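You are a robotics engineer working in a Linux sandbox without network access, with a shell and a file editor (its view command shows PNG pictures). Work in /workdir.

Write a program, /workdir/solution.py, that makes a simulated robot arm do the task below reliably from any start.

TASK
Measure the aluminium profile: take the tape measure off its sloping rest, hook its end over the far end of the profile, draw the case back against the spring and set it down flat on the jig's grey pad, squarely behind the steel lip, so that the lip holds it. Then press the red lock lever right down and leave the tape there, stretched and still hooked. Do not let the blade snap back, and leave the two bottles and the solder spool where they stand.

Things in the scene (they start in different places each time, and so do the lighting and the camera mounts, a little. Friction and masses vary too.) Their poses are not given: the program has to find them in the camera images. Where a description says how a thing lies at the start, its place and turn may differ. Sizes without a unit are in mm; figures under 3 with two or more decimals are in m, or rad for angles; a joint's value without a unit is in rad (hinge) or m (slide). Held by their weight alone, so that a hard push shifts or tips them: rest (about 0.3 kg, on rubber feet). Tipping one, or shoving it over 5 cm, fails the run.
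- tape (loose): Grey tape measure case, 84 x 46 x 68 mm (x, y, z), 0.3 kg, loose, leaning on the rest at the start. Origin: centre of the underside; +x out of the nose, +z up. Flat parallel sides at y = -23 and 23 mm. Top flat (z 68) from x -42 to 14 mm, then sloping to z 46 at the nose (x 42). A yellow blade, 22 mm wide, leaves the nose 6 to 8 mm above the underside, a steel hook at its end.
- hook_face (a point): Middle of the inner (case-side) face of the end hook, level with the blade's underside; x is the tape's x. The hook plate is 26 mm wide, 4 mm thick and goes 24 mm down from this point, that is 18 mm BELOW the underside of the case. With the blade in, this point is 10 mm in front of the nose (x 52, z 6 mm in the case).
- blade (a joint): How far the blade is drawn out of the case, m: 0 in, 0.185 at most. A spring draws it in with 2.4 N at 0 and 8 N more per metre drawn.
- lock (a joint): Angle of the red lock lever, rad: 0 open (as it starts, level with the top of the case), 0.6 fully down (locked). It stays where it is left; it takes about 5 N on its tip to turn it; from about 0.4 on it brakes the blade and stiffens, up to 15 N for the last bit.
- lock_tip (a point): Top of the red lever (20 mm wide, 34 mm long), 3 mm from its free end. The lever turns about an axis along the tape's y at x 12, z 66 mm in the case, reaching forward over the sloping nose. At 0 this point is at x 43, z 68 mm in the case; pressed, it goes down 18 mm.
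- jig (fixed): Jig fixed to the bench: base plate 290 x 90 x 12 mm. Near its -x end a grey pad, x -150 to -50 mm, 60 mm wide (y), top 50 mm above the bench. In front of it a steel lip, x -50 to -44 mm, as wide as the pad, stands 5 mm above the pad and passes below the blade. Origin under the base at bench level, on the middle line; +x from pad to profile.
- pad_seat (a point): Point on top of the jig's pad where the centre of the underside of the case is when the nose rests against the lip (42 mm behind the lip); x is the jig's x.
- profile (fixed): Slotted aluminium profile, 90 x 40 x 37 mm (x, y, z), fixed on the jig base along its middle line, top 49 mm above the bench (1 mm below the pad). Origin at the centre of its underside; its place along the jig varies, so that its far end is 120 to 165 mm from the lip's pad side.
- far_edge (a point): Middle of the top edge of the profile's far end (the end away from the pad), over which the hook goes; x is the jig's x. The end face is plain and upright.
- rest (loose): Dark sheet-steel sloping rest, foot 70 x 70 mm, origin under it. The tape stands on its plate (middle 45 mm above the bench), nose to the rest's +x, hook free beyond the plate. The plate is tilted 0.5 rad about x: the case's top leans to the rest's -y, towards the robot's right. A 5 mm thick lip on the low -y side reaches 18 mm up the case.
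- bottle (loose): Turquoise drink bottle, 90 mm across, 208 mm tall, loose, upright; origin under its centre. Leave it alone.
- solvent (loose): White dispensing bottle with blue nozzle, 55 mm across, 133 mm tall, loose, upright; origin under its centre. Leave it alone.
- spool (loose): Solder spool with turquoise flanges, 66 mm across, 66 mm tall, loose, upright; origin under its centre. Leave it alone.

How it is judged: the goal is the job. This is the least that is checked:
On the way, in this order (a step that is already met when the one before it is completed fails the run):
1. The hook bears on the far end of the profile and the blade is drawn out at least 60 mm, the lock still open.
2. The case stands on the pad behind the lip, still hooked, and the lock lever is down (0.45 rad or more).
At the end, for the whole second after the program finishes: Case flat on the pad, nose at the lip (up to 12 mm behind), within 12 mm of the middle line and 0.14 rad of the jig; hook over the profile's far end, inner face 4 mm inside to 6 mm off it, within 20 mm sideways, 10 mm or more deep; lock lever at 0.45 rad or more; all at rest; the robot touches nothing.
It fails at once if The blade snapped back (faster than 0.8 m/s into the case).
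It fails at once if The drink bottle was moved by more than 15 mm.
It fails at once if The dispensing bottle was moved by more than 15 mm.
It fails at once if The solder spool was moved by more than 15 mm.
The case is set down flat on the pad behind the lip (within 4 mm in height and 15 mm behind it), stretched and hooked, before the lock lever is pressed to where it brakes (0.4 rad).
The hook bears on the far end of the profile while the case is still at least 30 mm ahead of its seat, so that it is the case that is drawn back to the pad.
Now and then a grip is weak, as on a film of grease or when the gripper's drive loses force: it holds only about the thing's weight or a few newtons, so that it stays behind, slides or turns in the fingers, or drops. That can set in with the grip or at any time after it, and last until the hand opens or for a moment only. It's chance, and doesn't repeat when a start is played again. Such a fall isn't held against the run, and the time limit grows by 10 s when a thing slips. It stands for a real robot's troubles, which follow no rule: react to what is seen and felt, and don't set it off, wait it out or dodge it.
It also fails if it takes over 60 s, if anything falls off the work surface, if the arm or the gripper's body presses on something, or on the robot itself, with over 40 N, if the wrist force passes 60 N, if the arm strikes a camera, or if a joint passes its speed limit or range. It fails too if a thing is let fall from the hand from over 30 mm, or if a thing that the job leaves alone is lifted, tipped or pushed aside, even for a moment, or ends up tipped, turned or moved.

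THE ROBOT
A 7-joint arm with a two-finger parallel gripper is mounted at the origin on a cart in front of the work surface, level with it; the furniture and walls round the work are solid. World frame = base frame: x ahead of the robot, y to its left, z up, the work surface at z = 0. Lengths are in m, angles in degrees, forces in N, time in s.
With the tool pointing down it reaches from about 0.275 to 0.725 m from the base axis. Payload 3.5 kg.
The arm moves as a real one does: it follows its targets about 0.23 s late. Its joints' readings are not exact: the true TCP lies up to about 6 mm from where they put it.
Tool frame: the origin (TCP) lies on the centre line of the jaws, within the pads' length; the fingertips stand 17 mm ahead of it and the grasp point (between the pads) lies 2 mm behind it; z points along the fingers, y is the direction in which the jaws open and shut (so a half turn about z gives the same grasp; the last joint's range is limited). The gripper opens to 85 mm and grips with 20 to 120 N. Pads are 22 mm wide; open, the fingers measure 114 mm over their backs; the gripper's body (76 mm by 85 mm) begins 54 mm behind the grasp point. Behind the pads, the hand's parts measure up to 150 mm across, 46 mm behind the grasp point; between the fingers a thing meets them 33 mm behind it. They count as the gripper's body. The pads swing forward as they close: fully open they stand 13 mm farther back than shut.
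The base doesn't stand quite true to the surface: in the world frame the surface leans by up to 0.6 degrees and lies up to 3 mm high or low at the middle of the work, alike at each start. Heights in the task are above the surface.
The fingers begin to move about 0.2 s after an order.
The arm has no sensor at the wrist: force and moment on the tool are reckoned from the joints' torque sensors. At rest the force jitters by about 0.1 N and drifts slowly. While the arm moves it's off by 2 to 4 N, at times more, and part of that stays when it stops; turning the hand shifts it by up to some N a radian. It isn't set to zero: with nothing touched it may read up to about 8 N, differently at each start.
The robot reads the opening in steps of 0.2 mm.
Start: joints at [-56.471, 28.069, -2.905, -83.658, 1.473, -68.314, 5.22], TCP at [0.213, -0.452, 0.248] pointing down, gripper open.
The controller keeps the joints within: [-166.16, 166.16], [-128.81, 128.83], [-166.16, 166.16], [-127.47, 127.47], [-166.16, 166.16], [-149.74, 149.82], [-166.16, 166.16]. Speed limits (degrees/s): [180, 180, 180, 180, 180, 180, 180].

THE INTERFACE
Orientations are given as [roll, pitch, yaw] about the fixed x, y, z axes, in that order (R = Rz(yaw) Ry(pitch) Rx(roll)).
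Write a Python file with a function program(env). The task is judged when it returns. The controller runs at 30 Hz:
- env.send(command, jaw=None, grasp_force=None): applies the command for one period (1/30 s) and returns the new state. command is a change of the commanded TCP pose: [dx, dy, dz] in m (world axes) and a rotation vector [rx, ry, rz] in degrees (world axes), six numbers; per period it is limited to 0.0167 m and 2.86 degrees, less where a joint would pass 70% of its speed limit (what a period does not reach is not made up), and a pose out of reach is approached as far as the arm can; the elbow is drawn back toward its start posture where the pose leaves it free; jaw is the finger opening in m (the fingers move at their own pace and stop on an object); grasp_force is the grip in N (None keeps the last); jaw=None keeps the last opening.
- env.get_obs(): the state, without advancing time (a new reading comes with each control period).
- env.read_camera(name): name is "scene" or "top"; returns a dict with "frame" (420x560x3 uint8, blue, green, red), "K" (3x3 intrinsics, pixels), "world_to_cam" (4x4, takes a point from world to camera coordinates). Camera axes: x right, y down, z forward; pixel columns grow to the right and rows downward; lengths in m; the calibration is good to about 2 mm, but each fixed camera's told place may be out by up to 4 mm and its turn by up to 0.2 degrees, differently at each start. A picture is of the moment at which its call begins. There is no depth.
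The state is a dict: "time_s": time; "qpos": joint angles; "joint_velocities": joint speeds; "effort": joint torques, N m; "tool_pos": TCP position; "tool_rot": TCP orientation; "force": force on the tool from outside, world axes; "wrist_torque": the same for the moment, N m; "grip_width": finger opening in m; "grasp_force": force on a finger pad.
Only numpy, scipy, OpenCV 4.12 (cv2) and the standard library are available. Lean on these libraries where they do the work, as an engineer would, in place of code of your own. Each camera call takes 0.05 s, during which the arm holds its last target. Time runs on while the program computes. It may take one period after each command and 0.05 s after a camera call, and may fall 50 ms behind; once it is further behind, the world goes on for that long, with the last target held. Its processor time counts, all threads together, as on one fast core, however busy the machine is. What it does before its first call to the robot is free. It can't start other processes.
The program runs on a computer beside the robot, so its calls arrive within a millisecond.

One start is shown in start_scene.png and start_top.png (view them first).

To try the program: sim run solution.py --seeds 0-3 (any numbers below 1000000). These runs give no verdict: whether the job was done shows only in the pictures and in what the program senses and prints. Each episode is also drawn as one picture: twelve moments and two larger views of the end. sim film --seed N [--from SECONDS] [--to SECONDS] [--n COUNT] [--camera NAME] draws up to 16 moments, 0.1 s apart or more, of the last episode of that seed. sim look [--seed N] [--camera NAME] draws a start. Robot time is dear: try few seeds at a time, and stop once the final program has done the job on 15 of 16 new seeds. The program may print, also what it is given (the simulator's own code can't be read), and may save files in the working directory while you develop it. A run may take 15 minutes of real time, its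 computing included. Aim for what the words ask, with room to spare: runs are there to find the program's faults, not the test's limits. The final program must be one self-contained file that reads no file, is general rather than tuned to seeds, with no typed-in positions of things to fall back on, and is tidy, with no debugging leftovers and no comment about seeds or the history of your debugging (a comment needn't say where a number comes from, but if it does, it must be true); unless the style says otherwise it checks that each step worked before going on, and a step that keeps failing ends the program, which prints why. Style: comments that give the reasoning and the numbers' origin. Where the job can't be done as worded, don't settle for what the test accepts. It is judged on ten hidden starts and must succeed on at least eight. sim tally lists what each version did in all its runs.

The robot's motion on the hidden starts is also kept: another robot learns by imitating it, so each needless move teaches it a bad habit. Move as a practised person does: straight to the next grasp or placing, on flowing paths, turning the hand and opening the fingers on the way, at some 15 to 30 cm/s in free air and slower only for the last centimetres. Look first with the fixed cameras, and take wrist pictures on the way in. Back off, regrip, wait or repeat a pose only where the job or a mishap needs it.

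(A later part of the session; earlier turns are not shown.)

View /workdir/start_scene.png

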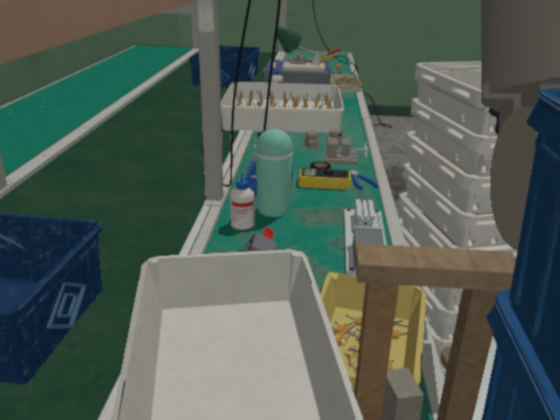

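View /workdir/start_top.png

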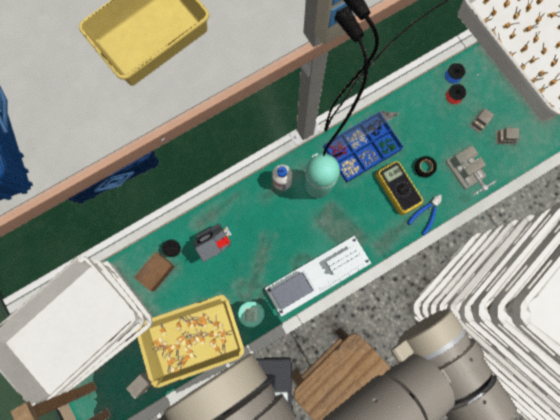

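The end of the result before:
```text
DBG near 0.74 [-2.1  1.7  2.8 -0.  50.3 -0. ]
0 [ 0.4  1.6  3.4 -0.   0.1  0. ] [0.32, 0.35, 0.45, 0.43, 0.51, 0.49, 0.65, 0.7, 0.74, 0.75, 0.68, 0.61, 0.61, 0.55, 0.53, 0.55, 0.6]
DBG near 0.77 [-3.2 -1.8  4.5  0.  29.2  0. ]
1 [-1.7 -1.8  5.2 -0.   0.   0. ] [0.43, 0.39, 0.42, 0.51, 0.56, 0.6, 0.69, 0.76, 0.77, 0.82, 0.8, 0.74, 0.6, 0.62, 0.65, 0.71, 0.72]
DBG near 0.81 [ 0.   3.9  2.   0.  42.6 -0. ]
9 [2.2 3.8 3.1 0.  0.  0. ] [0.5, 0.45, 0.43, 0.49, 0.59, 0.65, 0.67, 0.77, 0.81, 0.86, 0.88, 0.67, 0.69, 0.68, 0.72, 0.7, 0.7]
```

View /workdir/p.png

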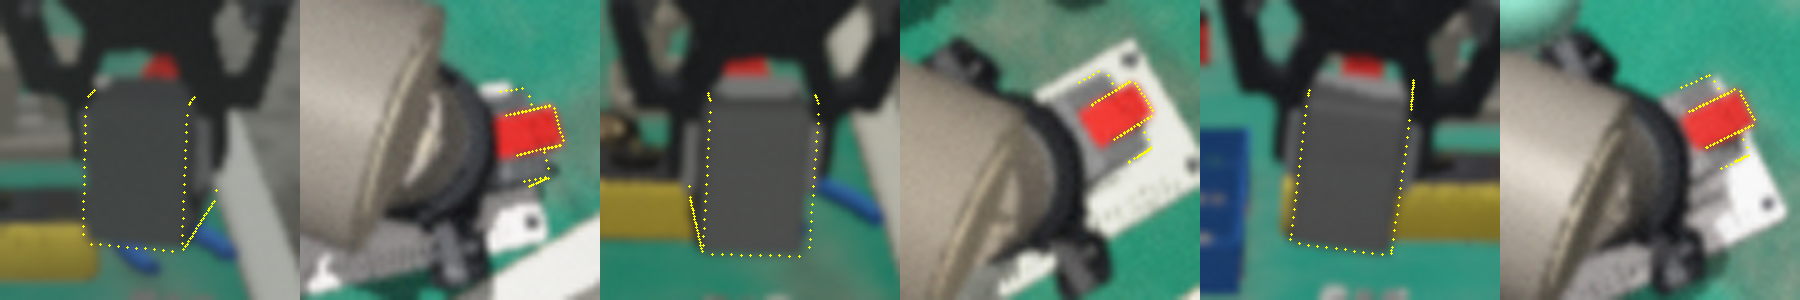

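```bash
cd /workdir; sed -i 's/(box(-40, 40, 44, -330, -90), pose()), (box(-30, 30, 40, -90, -57), pose())/(box(-35, 35, 44, -330, -105), pose()), (box(-25, 25, 40, -105, -66), pose())/' solution.py; python3 ih2.py 0 1 9
```

View /workdir/p.png

```text
DBG near 0.78 [-0.6  1.7  3.1 -0.  28.3  0. ]
0 [ 1.   1.7  2.4 -0.   0.1  0. ] [0.24, 0.29, 0.4, 0.54, 0.6, 0.56, 0.68, 0.77, 0.78, 0.73, 0.68, 0.62, 0.58, 0.55, 0.53, 0.55, 0.59]
DBG near 0.79 [-4.9 -1.4  2.9 -0.  74.1  0. ]
DBG wide 0.85 [-6.4 -1.6  2.8 -0.  98.4 -0. ]
1 [-6.4 -1.6  2.8 -0.  98.4 -0. ] [0.42, 0.39, 0.5, 0.58, 0.62, 0.62, 0.71, 0.78, 0.79, 0.85, 0.79, 0.74, 0.6, 0.64, 0.65, 0.69, 0.7]
DBG near 0.85 [ 0.1  4.3  2.1  0.  39.6  0. ]
9 [ 2.2  4.2  1.6  0.   0.2 -0. ] [0.41, 0.42, 0.52, 0.58, 0.61, 0.67, 0.68, 0.76, 0.85, 0.88, 0.85, 0.67, 0.7, 0.67, 0.7, 0.68, 0.69]
```

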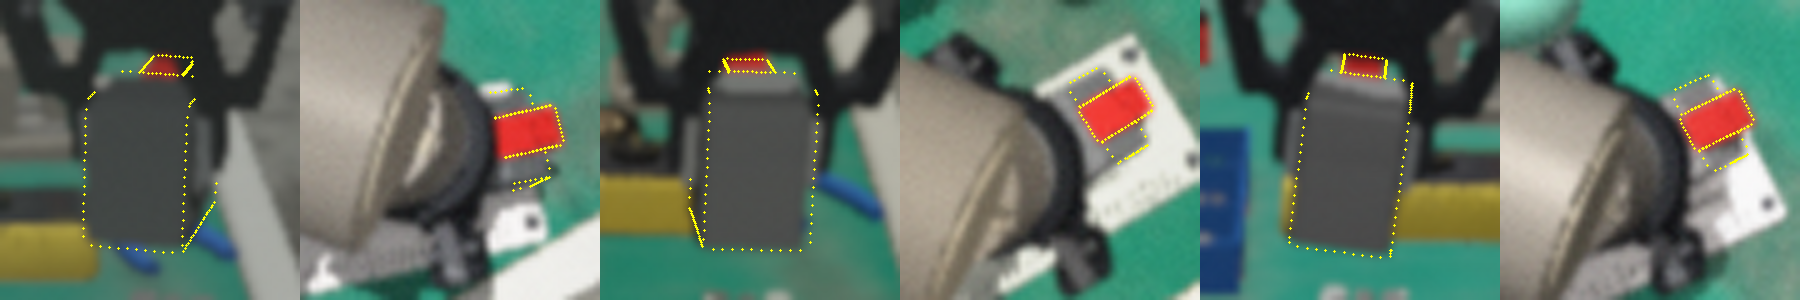

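```bash
cd /workdir; python3 - <<'E'
s=open('solution.py').read()
def cut(a,b,new):
    global s
    i=s.index(a);j=s.index(b,i) if b else len(s);s=s[:i]+new+s[j:]
def rep(a,b):
    global s
    assert a in s,a
    s=s.replace(a,b)
rep("box(-25, 25, 40, -105, -66)","box(-26, 26, 40, -105, -63)")
rep("TAPE_POINTS = np.vstack([CASE.points, LEVER.corners, HOOK.corners])","TAPE_POINTS = np.vstack([CASE.points, LEVER.points, HOOK.corners])")
rep('''    # The pictures give the pitch to about 0.03 rad: that of a tape that has not moved is known better.
    if score > 0.55 and norm(difference(expected, refine(T, 0.1))[3:]) < 0.07:''','''    # The pictures give the pitch to about 0.07 rad: that of a tape that has not moved is known better.
    if score > 0.6 and norm(difference(expected, refine(T, 0.1))[3:]) < 0.12:''')
rep("norm(change[3:]) > 0.07","norm(change[3:]) > 0.1")
rep("def blade_shows(",'''def find_fallen_tape(top, first, last, rest, floor):
    """The tape anywhere on the bench or the jig, on any of its faces or back on its rest.

    It is looked for where it `last` stood, at anything red, and where the picture has turned
    dark grey since the `first`. floor(points) is the height of what lies under the points.
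    """
    def settled(T, pixel):
        """T slid along the camera's ray until it rests on what is under it."""
        for _ in range(2):
            points = apply(T, TAPE_POINTS)
            middle = apply(T, CASE_MIDDLE)
            T = shifted(T, top.at_height(pixel, middle[2] + np.max(floor(points) - points[:, 2])) - middle)
        return T

    new = (norm(top.image - first.image, axis=2) > 30) * (1 - matness(top.image)) * (top.image.min(2) < 170)
    pixels = blobs(cv2.blur(new.astype(np.float32), (17, 17)) > 0.55, 10) + [top.project(apply(last, CASE_MIDDLE))]
    pixels += blobs(redness(top.image) > 0.5, 5)
    # (roll, pitch): level, propped on its hook, on either side, on its tail, upside down
    lies = [(0, 0), (0, -0.19), (np.pi / 2, 0), (-np.pi / 2, 0), (0, -np.pi / 2), (np.pi, 0)]
    yaws = np.radians(np.arange(0, 360, 10))
    shifts = MM * grid(*[np.arange(-45, 46, 3)] * 2, [0])
    found, tried = [], []
    for pixel in pixels:
        spot = top.at_height(pixel, 0.04)
        if not in_reach(spot) or any(norm(pixel - other) < 10 for other in tried):
            continue
        tried.append(pixel)
        for roll, pitch in lies:
            level = shifted(pose(-CASE_MIDDLE), [0, 0, 0])
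            poses = [pose(spot, roll, pitch, yaw) @ level for yaw in yaws]
            _, T = best_tape_pose([top], poses, shifts)
            found.append(settled(T, top.project(apply(T, CASE_MIDDLE))))
    found.append(best_tape_pose([top], [rest @ displaced(np.eye(4), np.r_[0, 0, 0, 0.1 * k * rest[2, :3]]) for k in range(-4, 5)], shifts)[1])
    best = (-np.inf, None)
    for k, T in enumerate(found):
        middle = T @ pose(CASE_MIDDLE)
        T, _ = fit_edges([top], TAPE, lambda p: displaced(middle, np.r_[p[:2], 0, p[2:]]) @ pose(-CASE_MIDDLE),
                         [3 * MM, 3 * MM, 0.04, 0.04, 0.1])
        if k < len(found) - 1:
            T = settled(T, top.project(apply(T, CASE_MIDDLE)))
        score, _ = best_tape_pose([top], [T], np.zeros((1, 3)))
        best = max(best, (score, T), key=lambda b: b[0])
    print("DBG fallen", len(tried), round(best[0], 2), np.round(best[1][:3, 3], 3), np.round(Rotation.from_matrix(best[1][:3, :3]).as_euler("xyz"), 2))
    if best[0] < 0.45:
        raise Abort("the tape is nowhere to be seen")
    return best[1]


def fingertip_error(top, hand):
    """How far the shut fingertips are ahead of the arm's reading, seen against the red lever."""
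    xs = MM * np.arange(-4, 26, 0.5)
    strip = top.patch(hand, xs, MM * np.arange(-4, 5, 2), FINGERTIP[2]).mean(0)
    red = strip[:, 2] - strip[:, 0]
    if red.max() < 50:
        return 0.0
    return xs[np.argmax(red > red.max() / 2)] - 11 * MM


def lever_stands(scene, tape):
    """Whether the open lever shows over the case; pressed, the case hides it from behind."""
    return redness(scene.sample(scene.project(apply(tape, LEVER_FACE))[None])).mean() > 0.15


def blade_shows(''')
rep("Obstacle = named","FINGERTIP = MM * np.array([-11, 0, 17])  # the rear edge of the shut fingertips, in the tool frame\n\nObstacle = named")
rep('''        self.step(self.hand)
        self.wait(LAG)''','''        # Joint friction leaves some 10 N of it, which a millimetre more takes off.
        self.step(shifted(self.hand, MM * self.force / max(norm(self.force), 5)))
        self.wait(LAG)''')
cut("def route(","# ------------------------------------------------------------------------------- the job",'''def wrist_angle(hand):
    """How far the hand is turned from facing away from the base; the last joint allows 2.9."""
    x, y = hand[:2, 3]
    return np.angle(complex(hand[0, 0] - hand[1, 1], hand[1, 0] + hand[0, 1]) / complex(x, y))


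def route(start, end, points, obstacles):
    """Free-air legs from start to end: straight if that leaves 25 mm, else the least detour that does."""
    def room(*poses):
        along = [between(A, B, s) for A, B in zip(poses, poses[1:]) for s in np.linspace(0, 1, 14)]
        return clearance(np.vstack([apply(T, points) for T in along]), obstacles)

    wanted = min([25 * MM] + [clearance(apply(T, points), obstacles) - 2 * MM for T in (start, end)])
    middle = between(start, end, 0.5)
    if abs(wrist_angle(start) - wrist_angle(end)) > 2.4:  # the short way round may cross the last joint's limit
        bearing = np.arctan2(middle[1, 3], middle[0, 3])
        middle = pose(middle[:3, 3], roll=np.pi, yaw=bearing + (wrist_angle(start) + wrist_angle(end)) / 2)
    side = np.cross(UP, end[:3, 3] - start[:3, 3])
    side /= norm(side) + 1e-9
    detours = product(np.arange(-5, 6) * 0.03, (0, 0.06, 0.12))
    for across, rise in sorted(detours, key=lambda d: d[0] ** 2 + 4 * d[1] ** 2):
        via = shifted(middle, across * side + rise * UP)
        if room(start, via, end) >= wanted:
            return [Leg(via, FAST), Leg(end, FAST)]
    raise Abort("there is no way past the bottles")


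def grip_pose(back, jaws):
    """The tool in the tape's frame, with the wrist towards `back` and the jaws along `jaws`.

    It aims at the middle of the case, so the weight has no lever, and goes in until the case
    is 30 mm behind the grasp point (it would meet the linkages at 33 and the body at 54).
    """
    tool = pose(CASE_MIDDLE)
    tool[:3, :3] = np.c_[np.cross(jaws, back), -np.array(jaws), -np.array(back)]
    x, _, z = apply(inv(tool), TAPE_POINTS).T
    return tool @ pose([0, 0, min(z[np.abs(x) < 21 * MM].min() + 32 * MM, z.min() + 50 * MM)])


def side_grip(lean):
    """A grip on the case's sides, the hand leaning towards the tail by `lean`."""
    return grip_pose([-np.sin(lean), 0, np.cos(lean)], [0, 1, 0])


HALF_TURN = pose(yaw=np.pi)  # about the fingers: the same grasp


def like(hand, other):
    """The hand's pose or its half turn, whichever is nearer to the other."""
    return hand if hand[:3, 1] @ other[:3, 1] > 0 else hand @ HALF_TURN


''')
cut("class Job:",None,'''class Job:
    def __init__(self, env):
        self.env = env
        self.first = View(env.read_camera("top"))
        scene = env.read_camera("scene")
        self.jig = find_jig(self.first)
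        self.on_rest = find_tape_on_rest(self.first)
        self.nudge = {"top": (0, 0), "scene": scene_nudge(scene, self.jig, self.on_rest)}
        self.far_end = find_far_end(self.first, View(scene, self.nudge["scene"]), self.jig)
        self.obstacles = find_obstacles(self.first)
        self.tape = self.on_rest      # where it last stood
        self.grip = side_grip(LEAN)   # the tool in the tape's frame
        self.hooked = False
        self.roll = 0.0               # of the tape, while it is hooked and drawn
        self.choose_roll()
        self.arm = Arm(env)
        self.home = self.arm.hand
        print("DBG far", self.far_end, self.roll)

    def run(self):
        for attempt in range(TRIES + 2):
            try:
                if attempt:
                    self.search()
                if not (self.hooked and self.is_seated(self.tape)):
                    self.pick()
                    if not self.hooked:
                        self.carry()
                        self.hook()
                    self.draw()
                    self.seat()
                return self.lock()
            except Mishap as what:
                print(f"Mishap: {what}.")
        raise Abort("too many mishaps")

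    # ---- what is seen and felt

    def view(self, name):
        shade = [(solid, self.arm.hand @ T) for solid, T in HAND_SHADE]
        return View(self.env.read_camera(name), self.nudge[name], shade, [REAR_EDGE])

    @property
    def held(self):
        """Pose of the held tape."""
        return self.arm.hand @ inv(self.grip)

    def nose(self, tape=None):
        """The lower edge of the tape's nose, in the jig's frame."""
        return apply(inv(self.jig) @ (self.held if tape is None else tape), [NOSE_X, 0, 0])

    def is_seated(self, tape):
        """Within half of what the task allows."""
        x, y, _ = self.nose(tape)
        return abs(x - LIP_X) < 6 * MM and abs(y) < 6 * MM and norm(difference(self.jig, tape)[3:]) < 0.07

    def update_grip(self, tape):
        """Take note of where the held tape was seen. Returns whether it has slipped."""
        if tape is None:
            return True
        change = difference(np.eye(4), inv(self.held) @ tape)
        self.grip = inv(tape) @ self.arm.hand
        print("DBG grip", round(self.arm.time, 2), np.round(change * 1e3, 1), self.arm.weak)
        # Less than this can be the arm's own error, which changes as the hand turns.
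        return norm(change[[0, 2]]) > 9 * MM or norm(change[3:]) > 0.1

    def look_in_hand(self):
        return self.update_grip(find_tape_in_hand([self.view("scene"), self.view("top")], self.held))

    def felt_height(self, z):
        """Correct the grip so that the nose is at the height at which it was just felt."""
        print("DBG felt", np.round(self.nose() * 1e3, 1), z)
        self.grip = inv(shifted(self.held, (z - self.nose()[2]) * UP)) @ self.arm.hand

    def floor(self, points):
        """Height of the bench or the jig under each point."""
        x, y, _ = apply(inv(self.jig), points).T / MM
        end = self.far_end / MM
        blocks = [(-160, 130, 45, 12), (-150, -50, 30, 50), (end - 90, end, 20, 49)]
        heights = MM * np.array([z * ((x > x0) & (x < x1) & (np.abs(y) < w)) for x0, x1, w, z in blocks])
        return heights.max(0)

    # ---- where the hand has to be

    def holding_at(self, nose_x, z, pitch=0.0, roll=0.0):
        """Tool pose that puts the lower edge of the nose at (nose_x, 0, z) in the jig."""
        return self.jig @ pose([nose_x, 0, z], roll, pitch) @ pose([-NOSE_X, 0, 0]) @ self.grip

    @property
    def hook_x(self):
        """Where the nose is when the hook is let down."""
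        return self.far_end + OVERSHOOT - (HOOK_FACE[0] - NOSE_X)

    @property
    def contact_z(self):
        """Height of the nose on the profile; rolled, the case touches at the profile's edge."""
        return PROFILE_TOP + 20 * MM * abs(self.roll)

    def on_draw_line(self, nose_x, height=CLEARANCE):
        """Tool pose on the line along which the blade comes out without the hook moving."""
        z = self.contact_z + height + (self.far_end - nose_x) * np.tan(DRAW_PITCH)
        return self.holding_at(nose_x, z, DRAW_PITCH, self.roll)

    def choose_roll(self):
        """Where a bottle stands close to the jig, the hand leans away from it until it has 18 mm."""
        rooms = {}
        for self.roll in (0.0, 0.04, -0.04, 0.08, -0.08, 0.12, -0.12):
            poses = [self.on_draw_line(x) for x in np.linspace(LIP_X, self.far_end, 12)]
            rooms[self.roll] = min(18 * MM, clearance(np.vstack([apply(T, HOLDING) for T in poses]), self.obstacles))
        self.roll = max(rooms, key=rooms.get)

    def room(self, hand, width):
        """The open hand's least distance from the bench, the jig and the things on the bench."""
        points = apply(hand, hand_points(width))
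        things = list(self.obstacles)
        if norm(difference(self.tape, self.on_rest)[:3]) > 35 * MM:  # the empty rest is in the way too
            things.append(Obstacle(self.on_rest[:2, 3], 42 * MM, 62 * MM, 0.0))
        return min(clearance(points, things), np.min(points[:, 2] - self.floor(points)))

    def choose_grip(self, grips, width):
        """The first of the grips that has room (or else the roomiest), turned to suit the wrist."""
        grip = max(grips, key=lambda g: min(self.room(self.tape @ g, width), 8 * MM))
        print("DBG room", self.room(self.tape @ grip, width), wrist_angle(self.tape @ grip))
        if self.room(self.tape @ grip, width) < 0:
            raise Abort("there is no room for the hand round the tape")
        self.grip = grip if abs(wrist_angle(self.tape @ grip)) < 2.4 else grip @ HALF_TURN

    # ---- the steps

    def reach(self, width):
        """Bring the open hand round the standing tape."""
        arm = self.arm
        grasp = self.tape @ self.grip
        before = grasp @ pose([0, 0, -65 * MM])
        before[2, 3] = max(before[2, 3], 0.11)  # the fingers pass over the jig and the spool
        arm.jaw = width
        if not arm.move(*route(arm.goal, before, hand_points(width), self.obstacles),
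                        Leg(grasp @ pose([0, 0, -35 * MM]), BRISK), Leg(grasp @ pose([0, 0, -12 * MM]), 2.5 * SLOW),
                        Leg(grasp, 1.5 * SLOW)):
            raise Mishap("the hand met something on its way to the tape")

    def close_on(self, size):
        if abs(self.arm.close() - size) > 4 * MM:
            raise Mishap("the fingers did not close squarely on the case")

    def pick(self):
        leans = sorted(np.arange(-6, 7) * LEAN / 2, key=lambda lean: abs(lean - LEAN - 0.01))
        grips = [g for g in map(side_grip, leans) if -(self.tape @ g)[2, 2] > np.cos(0.9)]
        self.choose_grip(grips, OPENING)
        self.reach(OPENING)
        self.close_on(CASE_WIDTH)

    def lifted(self):
        """The hand raised until all of the tape is above the jig and the spool."""
        lowest = apply(self.arm.goal @ inv(self.grip), TAPE_POINTS)[:, 2].min()
        return shifted(self.arm.goal, max(70 * MM - lowest, 10 * MM) * UP)

    def carry(self):
        """Straight up, which frees the case from the rest's lip, and on to above the profile's end."""
        arm = self.arm
        grasp, lifted = arm.goal, self.lifted()
        above = self.holding_at(self.hook_x, CARRY_HEIGHT, DRAW_PITCH, self.roll)
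        points = np.vstack([HOLDING, apply(inv(self.grip), TAPE_POINTS)])
        legs = [Leg(lifted, BRISK)] + route(lifted, above, points, self.obstacles)

        def weak_at_start():
            return arm.weak and norm(difference(grasp, arm.hand)[:2]) < 6 * MM

        for _ in range(TRIES):
            if not weak_at_start() and arm.move(*legs, until=weak_at_start, settle=0.15):
                return
            if weak_at_start():
                print("The grip is weak: putting the tape back to grip it afresh.")
                arm.move(Leg(shifted(grasp, 6 * MM * UP), 2 * SLOW), Leg(grasp, SLOW), touch=TOUCH * UP, settle=0.1)
                arm.open(OPENING)
                arm.move(Leg(grasp, SLOW))
                self.close_on(CASE_WIDTH)
            else:  # the tape hangs low and has met something: go on from higher up
                higher = shifted(arm.goal, 25 * MM * UP)
                legs = [Leg(higher, BRISK)] + route(higher, shifted(above, 20 * MM * UP), points, self.obstacles)
        raise Mishap("the tape could not be carried to the profile")

    def hook(self):
        """Let the hook down beyond the profile's end until the case is felt on the profile."""
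        arm = self.arm
        leaning_right = self.grip[0, 2] > 0  # else the hand hides the tape from the top camera
        if self.look_in_hand() or arm.weak or not leaning_right:
            return self.regrip_on_profile()
        for _ in range(TRIES):
            over, near, under = (self.on_draw_line(self.hook_x, h * MM) for h in (24, 5, -9))
            if arm.move(Leg(over, BRISK), Leg(near, SLOW), Leg(under, FEEL), touch=TOUCH * UP, settle=LAG) or arm.weak:
                return self.regrip_on_profile()  # no resistance: the case gives way in the fingers
            if self.nose()[2] < self.contact_z + 9 * MM:
                return self.felt_height(self.contact_z)
            # Stopped about 18 mm early: the hook has come down on the profile, or the tape has slid.
            arm.move(Leg(shifted(arm.goal, 25 * MM * UP), BRISK), settle=0.15)
            if self.look_in_hand():
                return self.regrip_on_profile()
            self.far_end += OVERSHOOT
        raise Abort("the hook does not go down over the profile's end")

    def regrip_on_profile(self):
        """Stand the case on the profile, hook beyond its end and blade in, and grip it afresh."""
        print("The grip is not as it should be: gripping the tape afresh on the profile.")
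        arm = self.arm
        over, near, under = (self.holding_at(self.hook_x, PROFILE_TOP + h * MM) for h in (24, 6, -10))
        legs = [Leg(shifted(over, 15 * MM * UP), BRISK), Leg(over, BRISK), Leg(near, SLOW), Leg(under, FEEL)]
        arm.move(*[leg for leg in legs[:-1] if leg.pose[2, 3] < arm.goal[2, 3] + 5 * MM], legs[-1],
                 touch=TOUCH * UP, settle=LAG)
        arm.open(OPENING)
        x, y, _ = self.nose()
        self.tape = self.jig @ pose([x - NOSE_X, y, PROFILE_TOP])
        self.grip = like(shifted(side_grip(LEAN), [0, self.grip[1, 3], 0]), self.grip)
        if not arm.move(Leg(self.tape @ self.grip, 2 * SLOW), settle=0.15):
            raise Mishap("the hand met the tape")
        seen = find_tape_from_above(self.view("top"), self.tape)
        if seen is None:
            raise Mishap("the tape does not stand on the profile")
        if norm(difference(self.tape, seen)[:2]) > 3 * MM:
            arm.move(Leg(seen @ self.grip, 2 * SLOW))
        self.close_on(CASE_WIDTH)
        self.tape, self.grip = seen, inv(seen) @ arm.goal

    def draw(self):
        """Draw the case back over the lip; the hook takes hold in the first, slower stretch."""
        arm = self.arm
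        end = LIP_X - LIP_GAP

        def weak_on_the_way():
            return arm.weak and self.nose()[0] > LIP_X + 25 * MM

        for _ in range(TRIES + 1):
            x = self.nose()[0]
            if not arm.move(Leg(self.on_draw_line(x), SLOW), Leg(self.on_draw_line(max(x - 25 * MM, end)), 2 * SLOW),
                            Leg(self.on_draw_line(end), BRISK), until=weak_on_the_way, settle=0.12):
                # Go back the same way, so that the blade runs in before the case can be let go.
                if not arm.move(Leg(self.on_draw_line(self.hook_x), 0.7 * BRISK), settle=0.15):
                    raise Mishap("the case is stuck on the jig")
                self.look_in_hand()
                self.regrip_on_profile()
                continue
            top = self.view("top")
            if not blade_shows(top, self.jig, self.far_end):
                print("The hook has not taken hold: hooking it again.")
                self.far_end += OVERSHOOT / 2
                self.carry()
                self.hook()
                continue
            if not self.update_grip(find_tape_from_above(top, self.held)) and not arm.weak:
                return
            self.look_in_hand()
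            if self.nose()[0] < LIP_X - 2 * MM:
                return
        raise Abort("the case cannot be drawn back to the pad")

    def seat(self):
        """Level the case just over the pad, feel forward for the lip, then down for the pad."""
        arm = self.arm
        ahead = self.jig[:3, 0]
        x, z = LIP_X - LIP_GAP, PAD_TOP + 2 * MM
        for _ in range(TRIES + 1):
            met = not arm.move(Leg(self.holding_at(x, z + 2 * MM), SLOW), Leg(self.holding_at(x, z), 1.5 * FEEL),
                               Leg(self.holding_at(LIP_X + 6 * MM, z), 1.5 * FEEL),
                               until=lambda: arm.force[2] > TOUCH or arm.force @ ahead < -TOUCH, settle=LAG)
            nose = self.nose()
            print("DBG lip", met, np.round(nose * 1e3, 1), np.round(arm.stop_force, 1))
            if met and arm.stop_force @ ahead < -0.6 * TOUCH and nose[0] > LIP_X - 5 * MM:
                break
            if not met and arm.weak:  # a weak grip gives way at the lip
                break
            if not met:               # passed over the lip
                arm.move(Leg(self.holding_at(x, z), SLOW))
                z -= 3 * MM
            elif nose[2] > PAD_TOP + 5 * MM:  # came down on the lip, or the case hangs low
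                x, z = x - 4 * MM, nose[2] - 2 * MM
            else:                     # met the pad early
                x, z = nose[0], nose[2] + MM
        else:
            raise Mishap("the lip was not felt")
        arm.move(Leg(shifted(arm.goal, -9 * MM * UP), FEEL), touch=TOUCH * UP)
        print("DBG pad", np.round(self.nose() * 1e3, 1))
        self.felt_height(PAD_TOP)
        self.tape = self.jig @ pose([LIP_X - NOSE_X, self.nose()[1], PAD_TOP])
        arm.open(64 * MM)

    def lock(self):
        """Press the lever with the rear edge of the shut fingertips, and make sure of the result."""
        arm = self.arm
        # The fingers have just held the case by its sides, so they know its middle better than the camera.
        side = self.grip[1, 3]

        def fingertip(x, z):
            tool = like(self.tape @ pose([x, side, z], pitch=-PRESS_LEAN) @ pose(roll=np.pi), arm.goal)
            return shifted(tool, apply(self.tape @ pose(pitch=-PRESS_LEAN) @ pose(roll=np.pi), -FINGERTIP) - self.tape[:3, 3])

        over = fingertip(12 * MM, 84 * MM)
        if norm(difference(arm.goal, over)[:3]) < 0.1:
            legs = [Leg(shifted(arm.goal, (over[2, 3] - arm.goal[2, 3] - 15 * MM) * UP), BRISK), Leg(over, BRISK, 0.0)]
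        else:
            arm.jaw = 0.0
            legs = route(arm.goal, shifted(over, 30 * MM * UP), HOLDING, self.obstacles) + [Leg(over, BRISK)]
        if not arm.move(*legs, settle=0.2):
            raise Mishap("the hand met something over the tape")
        while arm.obs["grip_width"] > 4 * MM and arm.time < 70:
            arm.wait(TICK)
        top = self.view("top")
        error = fingertip_error(top, like(arm.hand, self.tape @ side_grip(LEAN)))
        if not blade_shows(top, self.jig, self.far_end) or find_tape_from_above(top, self.tape) is None:
            raise Mishap("the tape did not stay behind the lip")
        x = PRESS_X - error
        for _ in range(TRIES):
            arm.move(Leg(fingertip(x, 79 * MM), 2.5 * SLOW), Leg(fingertip(x, 76 * MM), SLOW), touch=3 * UP)
            travel = self.press()
            print("DBG press", round(error * 1e3, 1), round(travel * 1e3, 1))
            arm.move(Leg(fingertip(x - 5 * MM, 80 * MM), BRISK), Leg(fingertip(0.0, 110 * MM), BRISK), settle=0.1)
            top = self.view("top")
            seen = find_tape_from_above(top, self.tape)
            if seen is None or not blade_shows(top, self.jig, self.far_end):
                raise Abort("the tape came off its place under the press")
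            if 11 * MM < travel < 24 * MM and not lever_stands(self.view("scene"), self.tape):
                return print("Done: the tape is hooked, seated and locked.")
            x += 5 * MM if travel < 18 * MM else -6 * MM
        raise Abort("the lock lever does not go down")

    def press(self):
        """Push down, slower as the force rises, to the lever's stop. Returns the travel under load."""
        arm = self.arm
        start, touched = arm.goal[2, 3], None
        while arm.force[2] < PRESS_FORCE and start - arm.goal[2, 3] < 40 * MM:
            speed = np.clip(0.8 * MM * (PRESS_FORCE + 5 - arm.force[2]), 4 * MM, 25 * MM)
            arm.step(shifted(arm.goal, -speed * TICK * UP))
            if touched is None and arm.force[2] > 3:
                touched = arm.hand[2, 3]
        return np.inf if touched is None else touched - arm.hand[2, 3]

    # ---- after a mishap

    def search(self):
        """Let go, clear the top camera's view and find the tape; stand it up if it lies."""
        arm = self.arm
        for _ in range(TRIES):
            if arm.holding:
                arm.holding = False
                arm.move(Leg(shifted(arm.goal, -0.13 * UP), SLOW), touch=TOUCH * UP)
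            if arm.obs["grip_width"] > 20 * MM:
                arm.open(85 * MM)
            clear = arm.goal @ pose([0, 0, -50 * MM])
            clear[2, 3] = max(clear[2, 3], 0.15)
            if not arm.move(Leg(clear, BRISK), *route(clear, self.home, hand_points(85 * MM), self.obstacles)):
                continue
            top = View(self.env.read_camera("top"))
            self.tape = find_fallen_tape(top, self.first, self.tape, self.on_rest, self.floor)
            x, y, z = self.nose(self.tape)
            askew = difference(self.jig, self.tape)[3:]
            stands_hooked = abs(x - self.far_end) < 26 * MM and abs(y) < 15 * MM and norm(askew[:2]) < 0.12 and abs(askew[2]) < 0.4
            self.hooked = stands_hooked or (blade_shows(top, self.jig, self.far_end) and abs(y) < 30 * MM)
            up = self.tape[2, :3]  # in the tape's frame
            if abs(up[1]) < 0.75 and up[2] > -0.5:
                return
            self.stand_on_tail(np.round(up / np.abs(up).max() * 0.99 * 0.51))
        raise Abort("the tape cannot be stood up")

    def stand_on_tail(self, up):
        """Lying on a side or on its top, the case cannot be gripped for the job: tip it nose up.

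        The hand leans towards the nose to grip, and ends up leaning the other way.
        """
        print("The tape lies on the bench: standing it on its tail.")
        arm = self.arm
        nose = np.array([1.0, 0.0, 0.0])
        jaws = np.cross(up, nose)
        self.choose_grip([grip_pose(np.cos(a) * up + np.sin(a) * nose, jaws) for a in (0.65, 0.5, 0.8)], 85 * MM)
        self.reach(85 * MM)
        self.close_on(CASE_WIDTH if abs(jaws[1]) > 0.5 else CASE_HEIGHT)
        middle = self.tape @ pose(CASE_MIDDLE)
        axis = np.cross(middle[:3, 0], UP)
        tipped = displaced(middle, np.r_[0, 0, 0, axis / norm(axis) * np.arccos(middle[2, 0])])
        places = []
        for dx, dy in sorted(0.03 * grid(*[np.arange(-3, 4)] * 2), key=norm):
            for yaw in (0.0, 0.5, -0.5, 1.0, -1.0):
                T = displaced(tipped, np.array([dx, dy, NOSE_X - tipped[2, 3], 0, 0, yaw])) @ pose(-CASE_MIDDLE)
                places.append(T)

        def room(T):
            hands = (T @ self.grip, T @ side_grip(-2 * LEAN))
            flat = not self.floor(apply(T @ pose(CASE_MIDDLE), 1.3 * (TAPE_POINTS - CASE_MIDDLE))).any()
            return min(self.room(hand, 85 * MM) for hand in hands) if flat and abs(wrist_angle(hands[0])) < 2.6 else -1

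        place = next((T for T in places if room(T) > 8 * MM), None)
        if place is None:
            raise Abort("there is no room to stand the tape up")
        down = place @ self.grip
        arm.move(Leg(shifted(arm.goal, 50 * MM * UP), BRISK), Leg(shifted(down, 40 * MM * UP), BRISK),
                 Leg(shifted(down, 12 * MM * UP), 2 * SLOW))
        arm.move(Leg(shifted(down, -12 * MM * UP), 1.5 * FEEL), touch=TOUCH * UP)
        arm.open(85 * MM)
        self.tape = place


def program(env):
    try:
        Job(env).run()
    except Abort as why:
        print(f"Stopped: {why}.")
''')
rep("TRIES = 3\n","""TRIES = 3
# The lever is pressed 23 mm ahead of its axis, 5 mm short of where its end will be when it is
# down. Its last 15 N, at 31 mm, come to 20 N there.
PRESS_X, PRESS_FORCE, PRESS_LEAN = 35 * MM, 24.0, 0.45
""")
rep("NOSE_X = 42 * MM","NOSE_X, CASE_WIDTH, CASE_HEIGHT = 42 * MM, 46 * MM, 68 * MM")
rep("                self.halt()\n","                self.stop_force = self.force\n                self.halt()\n")
rep("        self.jaw = None\n","        self.stop_force = np.zeros(3)                  # the force at which a move was last cut short\n        self.jaw = None\n")
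open('solution.py','w').write(s)
E
cat >> go.sh <<'E'
mkdir -p arch; n=$(ls arch | wc -l); mkdir arch/$n; cp g.log arch/$n/; for k in $(grep -oP '^seed \K\d+(?=:)' g.log); do cp logs/s$k.pkl arch/$n/ 2>/dev/null; done; echo archived $n
E
./go.sh 2-7 solution.py
```

```text
seed 2: ran (55.67 s, 2.48 s of it while the program computed)
  peaks (forces smoothed over 0.04 s; joint_speed as a share of its limit): {'wrist_N': 23.24, 'joint_speed': 0.38}
  printed:
    KEY 51401
    DBG rest 1.05
    DBG far 0.10300000000000001 0.0
    DBG room 0.04262302557149439 -0.754957375232655
    DBG stop 4.33 False False [ 0.3 -0.7 -0.5]
    The grip is weak: putting the tape back to grip it afresh.
    DBG stop 4.63 True False [-3.4 -0.7  9.8]
    DBG near 0.77 [ 2.7  1.4  4.1 -0.  17.9  0. ]
    DBG grip 8.4 [ 3.8  1.5  3.7 -0.   0.1  0. ] False
    DBG stop 10.5 True False [-2.3  1.   8.6]
    DBG felt [111.3  -2.2  50.6] 0.049
    DBG above 0.93 [-2.5  0.1 -0.1]
    DBG grip 13.13 [-2.5  0.1 -0.1 -0.   0.   0. ] False
    DBG stop 14.42 False False [-0.9  7.6  1.9]
    DBG lip True [-50.3  -1.5  50.7] [-0.9  7.6  1.9]
    DBG stop 15.42 True False [-1.7  2.8 13.5]
    DBG pad [-50.6  -0.8  49. ]
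    DBG felt [-50.6  -0.8  49. ] 0.05
    Mishap: the tape did not stay behind the lip.
    DBG fallen 4 1.01 [ 0.46  -0.188  0.051] [-0.03 -0.   -1.36]
    DBG room 0.07450358683375582 -0.9803360814958223
    DBG stop 25.33 False False [-2.   0.9 -3.8]
    The grip is weak: putting the tape back to grip it afresh.
    DBG stop 25.63 True False [ 0.4 -0.5  7.3]
    DBG near 0.77 [-3.7  3.6  0.4 -0.  76.2 -0. ]
    DBG grip 29.3 [-2.4  3.5  0.6  0.   0.  -0. ] False
    DBG stop 30.93 True False [0.2 0.  8.7]
    DBG felt [107.7   0.7  52.4] 0.049
    The hook has not taken hold: hooking it again.
    DBG near 0.71 [ 0.6  0.2  0.5  0.  58.3 -0. ]
    DBG grip 34.88 [ 3.6  0.1  0.6  0.   0.1 -0. ] False
    DBG stop 36.65 True False [-1.5  0.4  8. ]
    DBG felt [113.6   0.4  50.2] 0.049
    The hook has not taken hold: hooking it again.
    DBG near 0.67 [-4.   0.1  1.5 -0.  57.3  0. ]
    DBG grip 40.67 [-0.7  0.1  1.  -0.   0.1  0. ] False
    DBG stop 42.43 True False [ 0.2 -0.6  7.9]
    DBG felt [119.6   0.3  50.1] 0.049
    The hook has not taken hold: hooking it again.
    DBG near 0.7 [-4.  -0.1  0.8 -0.  78.1 -0. ]
    DBG grip 46.52 [ 0.  -0.2  1.2 -0.   0.1 -0. ] False
    DBG stop 48.32 True False [0.7 0.2 8.2]
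    DBG felt [125.8   0.5  50. ] 0.049
    The hook has not taken hold: hooking it again.
    DBG near 0.63 [ -0.9  -0.2   4.9  -0.  -16.8   0. ]
    DBG grip 52.5 [-1.7 -0.2  5.  -0.  -0.1  0. ] False
    DBG stop 54.1 True False [-0.2  0.2  9.1]
    DBG felt [132.3  -0.   53.3] 0.049
    Stopped: the case cannot be drawn back to the pad.
seed 3: ran (32.03 s, 0.3 s of it while the program computed)
  peaks (forces smoothed over 0.04 s; joint_speed as a share of its limit): {'wrist_N': 13.94, 'joint_speed': 0.35}
  printed:
    KEY 34027
    DBG rest 1.03
    DBG far 0.079 0.0
    DBG room 0.042623025571494395 -0.30501593322804305
    DBG near 0.87 [-0.1 -1.9  4.6  0.  34.4 -0. ]
    DBG grip 6.03 [ 1.7 -1.9  4.6 -0.   0.1 -0. ] False
    DBG stop 7.73 True False [-1.7  0.2 10.1]
    DBG felt [85.2 -2.1 52.4] 0.049
    The hook has not taken hold: hooking it again.
    DBG near 0.86 [-3.4  1.4  3.4  0.  49.9  0. ]
    DBG grip 11.45 [-0.6  1.3  2.9  0.   0.1  0. ] False
    DBG stop 13.08 True False [-1.2  1.   7.1]
    DBG felt [89.7  0.3 52.1] 0.049
    The hook has not taken hold: hooking it again.
    DBG near 0.86 [-3.7  1.  -2.2  0.  91.  -0. ]
    DBG grip 16.83 [ 1.5  0.8 -2.7  0.   0.1 -0. ] False
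    DBG stop 18.87 True False [ 0.2 -0.3  8.5]
    DBG felt [95.5  0.6 46.6] 0.049
    The hook has not taken hold: hooking it again.
    DBG near 0.81 [-2.2 -0.7 -0.2 -0.  33.3 -0. ]
    DBG grip 22.65 [-1.5 -0.7 -1.2 -0.  -0.   0. ] False
    DBG stop 24.58 True False [-1.3  0.6  7.5]
    DBG felt [101.6   0.5  47.8] 0.049
    The hook has not taken hold: hooking it again.
    DBG near 0.8 [  2.4   0.3  -2.3   0.  -10.9   0. ]
    DBG grip 28.47 [ 1.8  0.4 -2.   0.  -0.1 -0. ] False
    DBG stop 30.47 True False [-0.1 -1.1  7.4]
    DBG felt [107.5   0.4  46.9] 0.049
    Stopped: the case cannot be drawn back to the pad.
seed 4: stopped at 60.00 s: out of time (60.0 s, 8.03 s of it while the program computed)
  peaks (forces smoothed over 0.04 s; joint_speed as a share of its limit): {'wrist_N': 31.63, 'joint_speed': 0.39}
  printed:
    KEY 38857
    DBG rest 1.05
    DBG far 0.099 0.0
    DBG room 0.03188019371656614 -0.2339855280161412
    DBG near 0.75 [ 1.1 -6.3  3.2  0.  40.8 -0. ]
    DBG grip 6.24 [ 3.1 -6.4  4.   0.   0.2 -0. ] False
    DBG stop 7.97 True False [-0.3  3.6  9.7]
    DBG felt [105.7  -2.7  51.6] 0.049
    DBG above 1.0 [-1.8  0.5 -0.1]
    DBG grip 10.54 [-1.8  0.5 -0.1  0.  -0.  -0. ] False
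    DBG stop 11.76 False False [-0.6  8.1  0.8]
    DBG lip True [-51.3  -1.1  50.6] [-0.6  8.1  0.8]
    DBG stop 12.72 True False [-0.4  2.   8.3]
    DBG pad [-51.9   0.5  49.5]
    DBG felt [-51.9   0.5  49.5] 0.05
    Mishap: the tape did not stay behind the lip.
    DBG fallen 7 1.03 [ 0.489 -0.155  0.05 ] [-0.    0.01 -1.33]
    DBG room 0.06938659612579763 -1.0225504307543294
    DBG near 0.8 [-0.7 -4.3 -1.4 -0.  33.2 -0. ]
    DBG grip 25.34 [ 1.4 -4.3 -2.3 -0.   0.2 -0. ] False
    DBG stop 27.18 True False [-1.1  2.3  9.1]
    DBG felt [103.6   1.   49.5] 0.049
    DBG above 0.95 [-1.1 -1.1 -0.1]
    DBG grip 29.68 [-1.1 -1.1 -0.1 -0.   0.  -0. ] False
    DBG stop 30.93 False False [-1.  10.   1.6]
    DBG lip True [-50.1  -0.9  51.6] [-1.  10.   1.6]
    DBG stop 31.89 True False [-1.2  1.8  7.4]
    DBG pad [-50.4  -1.8  49.1]
    DBG felt [-50.4  -1.8  49.1] 0.05
    Mishap: the tape did not stay behind the lip.
    DBG fallen 7 1.06 [ 0.485 -0.166  0.057] [-0.07 -0.14 -1.37]
    DBG room 0.06871450400033513 -1.0567665949397398
    DBG near 0.63 [-5.4 -4.4 -5.2  0.  55.3 -0. ]
    DBG grip 44.6 [-2.2 -4.3 -6.   0.   0.1 -0. ] False
    DBG stop 45.8 True False [-1.4  1.2 11.5]
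    DBG near 0.68 [-5.4 -0.2 -6.4  0.  84.3  0. ]
    DBG grip 46.8 [-0.3 -0.3 -7.6 -0.   0.1  0. ] False
    DBG stop 48.5 True False [0.5 0.1 8. ]
    DBG felt [115.    1.2  49.9] 0.049
    The hook has not taken hold: hooking it again.
    DBG near 0.71 [-2.9  0.6  1.4  0.  93.4  0. ]
    DBG grip 52.55 [-0.8  0.4  1.  -0.   0.   0. ] False
    DBG stop 54.45 True False [-0.6  0.7  7.2]
    DBG felt [121.9   0.3  48.8] 0.049
    The hook has not taken hold: hooking it again.
    DBG near 0.73 [-2.1  0.3  0.6 -0.  90.9 -0. ]
    DBG grip 58.57 [-1.7 -0.1  0.8  0.   0.  -0. ] False
seed 5: ran (51.87 s, 3.33 s of it while the program computed)
  peaks (forces smoothed over 0.04 s; joint_speed as a share of its limit): {'wrist_N': 27.84, 'joint_speed': 0.4}
  printed:
    KEY 45942
    DBG rest 1.0
    DBG far 0.077 0.0
    DBG room 0.016520936136791363 -1.1756313711490503
    DBG near 0.85 [-3.5 -1.7  2.2 -0.  54.2  0. ]
    DBG grip 6.19 [-0.6 -1.7  1.2  0.   0.2 -0. ] False
    DBG stop 7.96 True False [-2.5  0.7  7.7]
    DBG felt [83.4 -0.9 50.8] 0.049
    DBG above 0.95 [-0.  -0.2 -0. ]
    DBG grip 10.29 [-0.  -0.2 -0.   0.  -0.   0. ] False
    DBG stop 11.47 False False [-3.6  8.   1.4]
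    DBG lip True [-51.   -0.9  51.1] [-3.6  8.   1.4]
    DBG stop 12.47 True False [-4.9  5.9 13.8]
    DBG pad [-51.   -2.5  49.7]
    DBG felt [-51.   -2.5  49.7] 0.05
    Mishap: the tape did not stay behind the lip.
    DBG fallen 5 0.93 [ 0.486 -0.248  0.059] [-0.04 -0.19 -1.24]
    DBG room 0.06764158071702643 -0.7854091703694576
    DBG near 0.55 [ -4.2  -2.5   2.8  -0.  -39.3   0. ]
    DBG wide 0.7 [-19.   -1.1  -8.9  -0.  379.3   0. ]
    DBG grip 23.56 [-19.   -1.1  -8.9  -0.  379.3   0. ] False
    The grip is not as it should be: gripping the tape afresh on the profile.
    DBG stop 25.78 True False [-1.7  2.9  8.9]
    DBG above 1.03 [-2.9 -1.3  0. ]
    The hook has not taken hold: hooking it again.
    DBG near 0.82 [-1.3  0.3  1.1 -0.  65.3 -0. ]
    DBG grip 31.65 [ 1.6  0.4 -0.3 -0.   0.3  0. ] False
    DBG stop 33.42 True False [0.9 1.1 7. ]
    DBG felt [87.5  0.6 50.2] 0.049
    The hook has not taken hold: hooking it again.
    DBG near 0.83 [-3.3 -0.   2.2 -0.  75.  -0. ]
    DBG grip 37.1 [ 1.1  0.1  0.5 -0.   0.3 -0. ] False
    DBG stop 38.93 True False [-0.1  0.1  8.1]
    DBG felt [93.8  0.4 49.8] 0.049
    The hook has not taken hold: hooking it again.
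    DBG near 0.82 [-4.2  0.2  1.6  0.  71.1  0. ]
    DBG grip 42.72 [-0.1  0.2 -0.   0.   0.2 -0. ] False
    DBG stop 44.58 True False [ 0.  -1.3  9. ]
    DBG felt [99.7  0.5 49.1] 0.049
    The hook has not taken hold: hooking it again.
    DBG near 0.78 [-3.1  0.2  0.6 -0.  59.8 -0. ]
    DBG grip 48.4 [ 0.4  0.1 -0.5 -0.   0.3 -0. ] False
    DBG stop 50.3 True False [-0.7 -1.1  7.5]
    DBG felt [105.6   0.4  48.4] 0.049
    Stopped: the case cannot be drawn back to the pad.
seed 6: ran (33.32 s, 0.29 s of it while the program computed)
  peaks (forces smoothed over 0.04 s; joint_speed as a share of its limit): {'wrist_N': 12.88, 'joint_speed': 0.42}
  printed:
    KEY 44882
    DBG rest 1.0
    DBG far 0.11800000000000001 0.0
    DBG room 0.042623025571494395 -0.1807362304451511
    DBG near 0.86 [-0.8 -1.   4.   0.  19.4 -0. ]
    DBG grip 5.92 [ 0.4 -1.   3.6  0.   0.  -0. ] False
    DBG stop 7.72 True False [-0.5  0.6  9.2]
    DBG felt [124.1  -2.4  51. ] 0.049
    The hook has not taken hold: hooking it again.
    DBG near 0.86 [-2.8  1.6  1.8  0.  63.7 -0. ]
    DBG grip 11.91 [ 1.2  1.5  1.   0.   0.1 -0. ] False
    DBG stop 13.68 True False [ 0.2 -0.3  9.6]
    DBG felt [129.6   0.2  50.4] 0.049
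    The hook has not taken hold: hooking it again.
    DBG near 0.85 [-4.4 -0.1  2.1 -0.  78.4  0. ]
    DBG grip 17.89 [ 0.2 -0.2  1.4 -0.   0.1  0. ] False
    DBG stop 19.59 True False [ 0.5 -0.3 10.1]
    DBG felt [134.8   0.9  51. ] 0.049
    The hook has not taken hold: hooking it again.
    DBG near 0.83 [-5.9  0.2  2.4 -0.  88.3 -0. ]
    DBG grip 23.88 [-0.5  0.2  1.  -0.   0.1  0. ] False
    DBG stop 25.57 True False [-0.4  2.5  7.4]
    DBG felt [140.1   1.   50.4] 0.049
    The hook has not taken hold: hooking it again.
    DBG near 0.83 [-4.3  0.1  0.8 -0.  77.8 -0. ]
    DBG grip 29.93 [-0.  -0.1  0.6 -0.   0.1 -0. ] False
    DBG stop 31.76 True False [-1.6 -0.3  7.9]
    DBG felt [147.2   0.6  49.4] 0.049
    Stopped: the case cannot be drawn back to the pad.
seed 7: ran (36.07 s, 2.05 s of it while the program computed)
  peaks (forces smoothed over 0.04 s; joint_speed as a share of its limit): {'wrist_N': 31.35, 'joint_speed': 0.44}
  printed:
    KEY 72234
    DBG rest 1.01
    DBG far 0.10400000000000001 0.0
    DBG room 0.04262302557149439 -0.581127318248995
    DBG near 0.84 [-1.1 -0.7  3.3 -0.  67.2 -0. ]
    DBG grip 5.97 [ 2.6 -0.9  5.1 -0.   0.  -0. ] False
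    DBG stop 7.7 True False [-0.7  1.4  7.5]
    DBG felt [110.6  -3.8  52.7] 0.049
    DBG above 1.01 [-1.6  0.2 -0.1]
    DBG grip 10.3 [-1.6  0.2 -0.1  0.   0.   0. ] False
    DBG stop 11.55 False False [-0.6  8.7  3.5]
    DBG lip True [-51.3  -1.1  50.3] [-0.6  8.7  3.5]
    DBG stop 12.55 True True [-2.4  1.7 15. ]
    DBG pad [-51.5   0.7  49.2]
    DBG felt [-51.5   0.7  49.2] 0.05
    Mishap: the tape did not stay behind the lip.
    DBG fallen 3 1.03 [ 0.458 -0.13   0.051] [-0.01 -0.03 -1.34]
    DBG room 0.07567338317087907 -1.066378245756486
    DBG near 0.77 [-1.5  2.1 -2.1  0.  62.2 -0. ]
    DBG grip 23.17 [ 2.4  2.  -2.9  0.   0.1 -0. ] False
    DBG stop 24.8 True False [-0.9  0.2  7.7]
    DBG felt [107.6   0.8  51.1] 0.049
    DBG above 0.99 [-1.7 -1.6 -0.1]
    DBG grip 27.33 [-1.7 -1.6 -0.1  0.   0.  -0. ] False
    DBG stop 28.78 False False [-2.8  7.3  0.7]
    DBG lip True [-47.   -0.8  51.5] [-2.8  7.3  0.7]
    DBG stop 29.72 True False [-2.5  4.6  8.3]
    DBG pad [-47.4  -2.3  48.9]
    DBG felt [-47.4  -2.3  48.9] 0.05
    DBG above 0.65 [-0.7 -5.5  0. ]
    DBG press -5.0 13.0
    DBG above 0.83 [-5.7 -1.6  0. ]
    Done: the tape is hooked, seated and locked.
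seed 2 drawn, picture: /workdir/pics/film_36_2.png
seed 3 drawn, picture: /workdir/pics/film_36_3.png
seed 4 drawn, picture: /workdir/pics/film_36_4.png
seed 5 drawn, picture: /workdir/pics/film_36_5.png
seed 6 drawn, picture: /workdir/pics/film_36_6.png
seed 7 drawn, picture: /workdir/pics/film_36_7.png
6 run
archived 0
```

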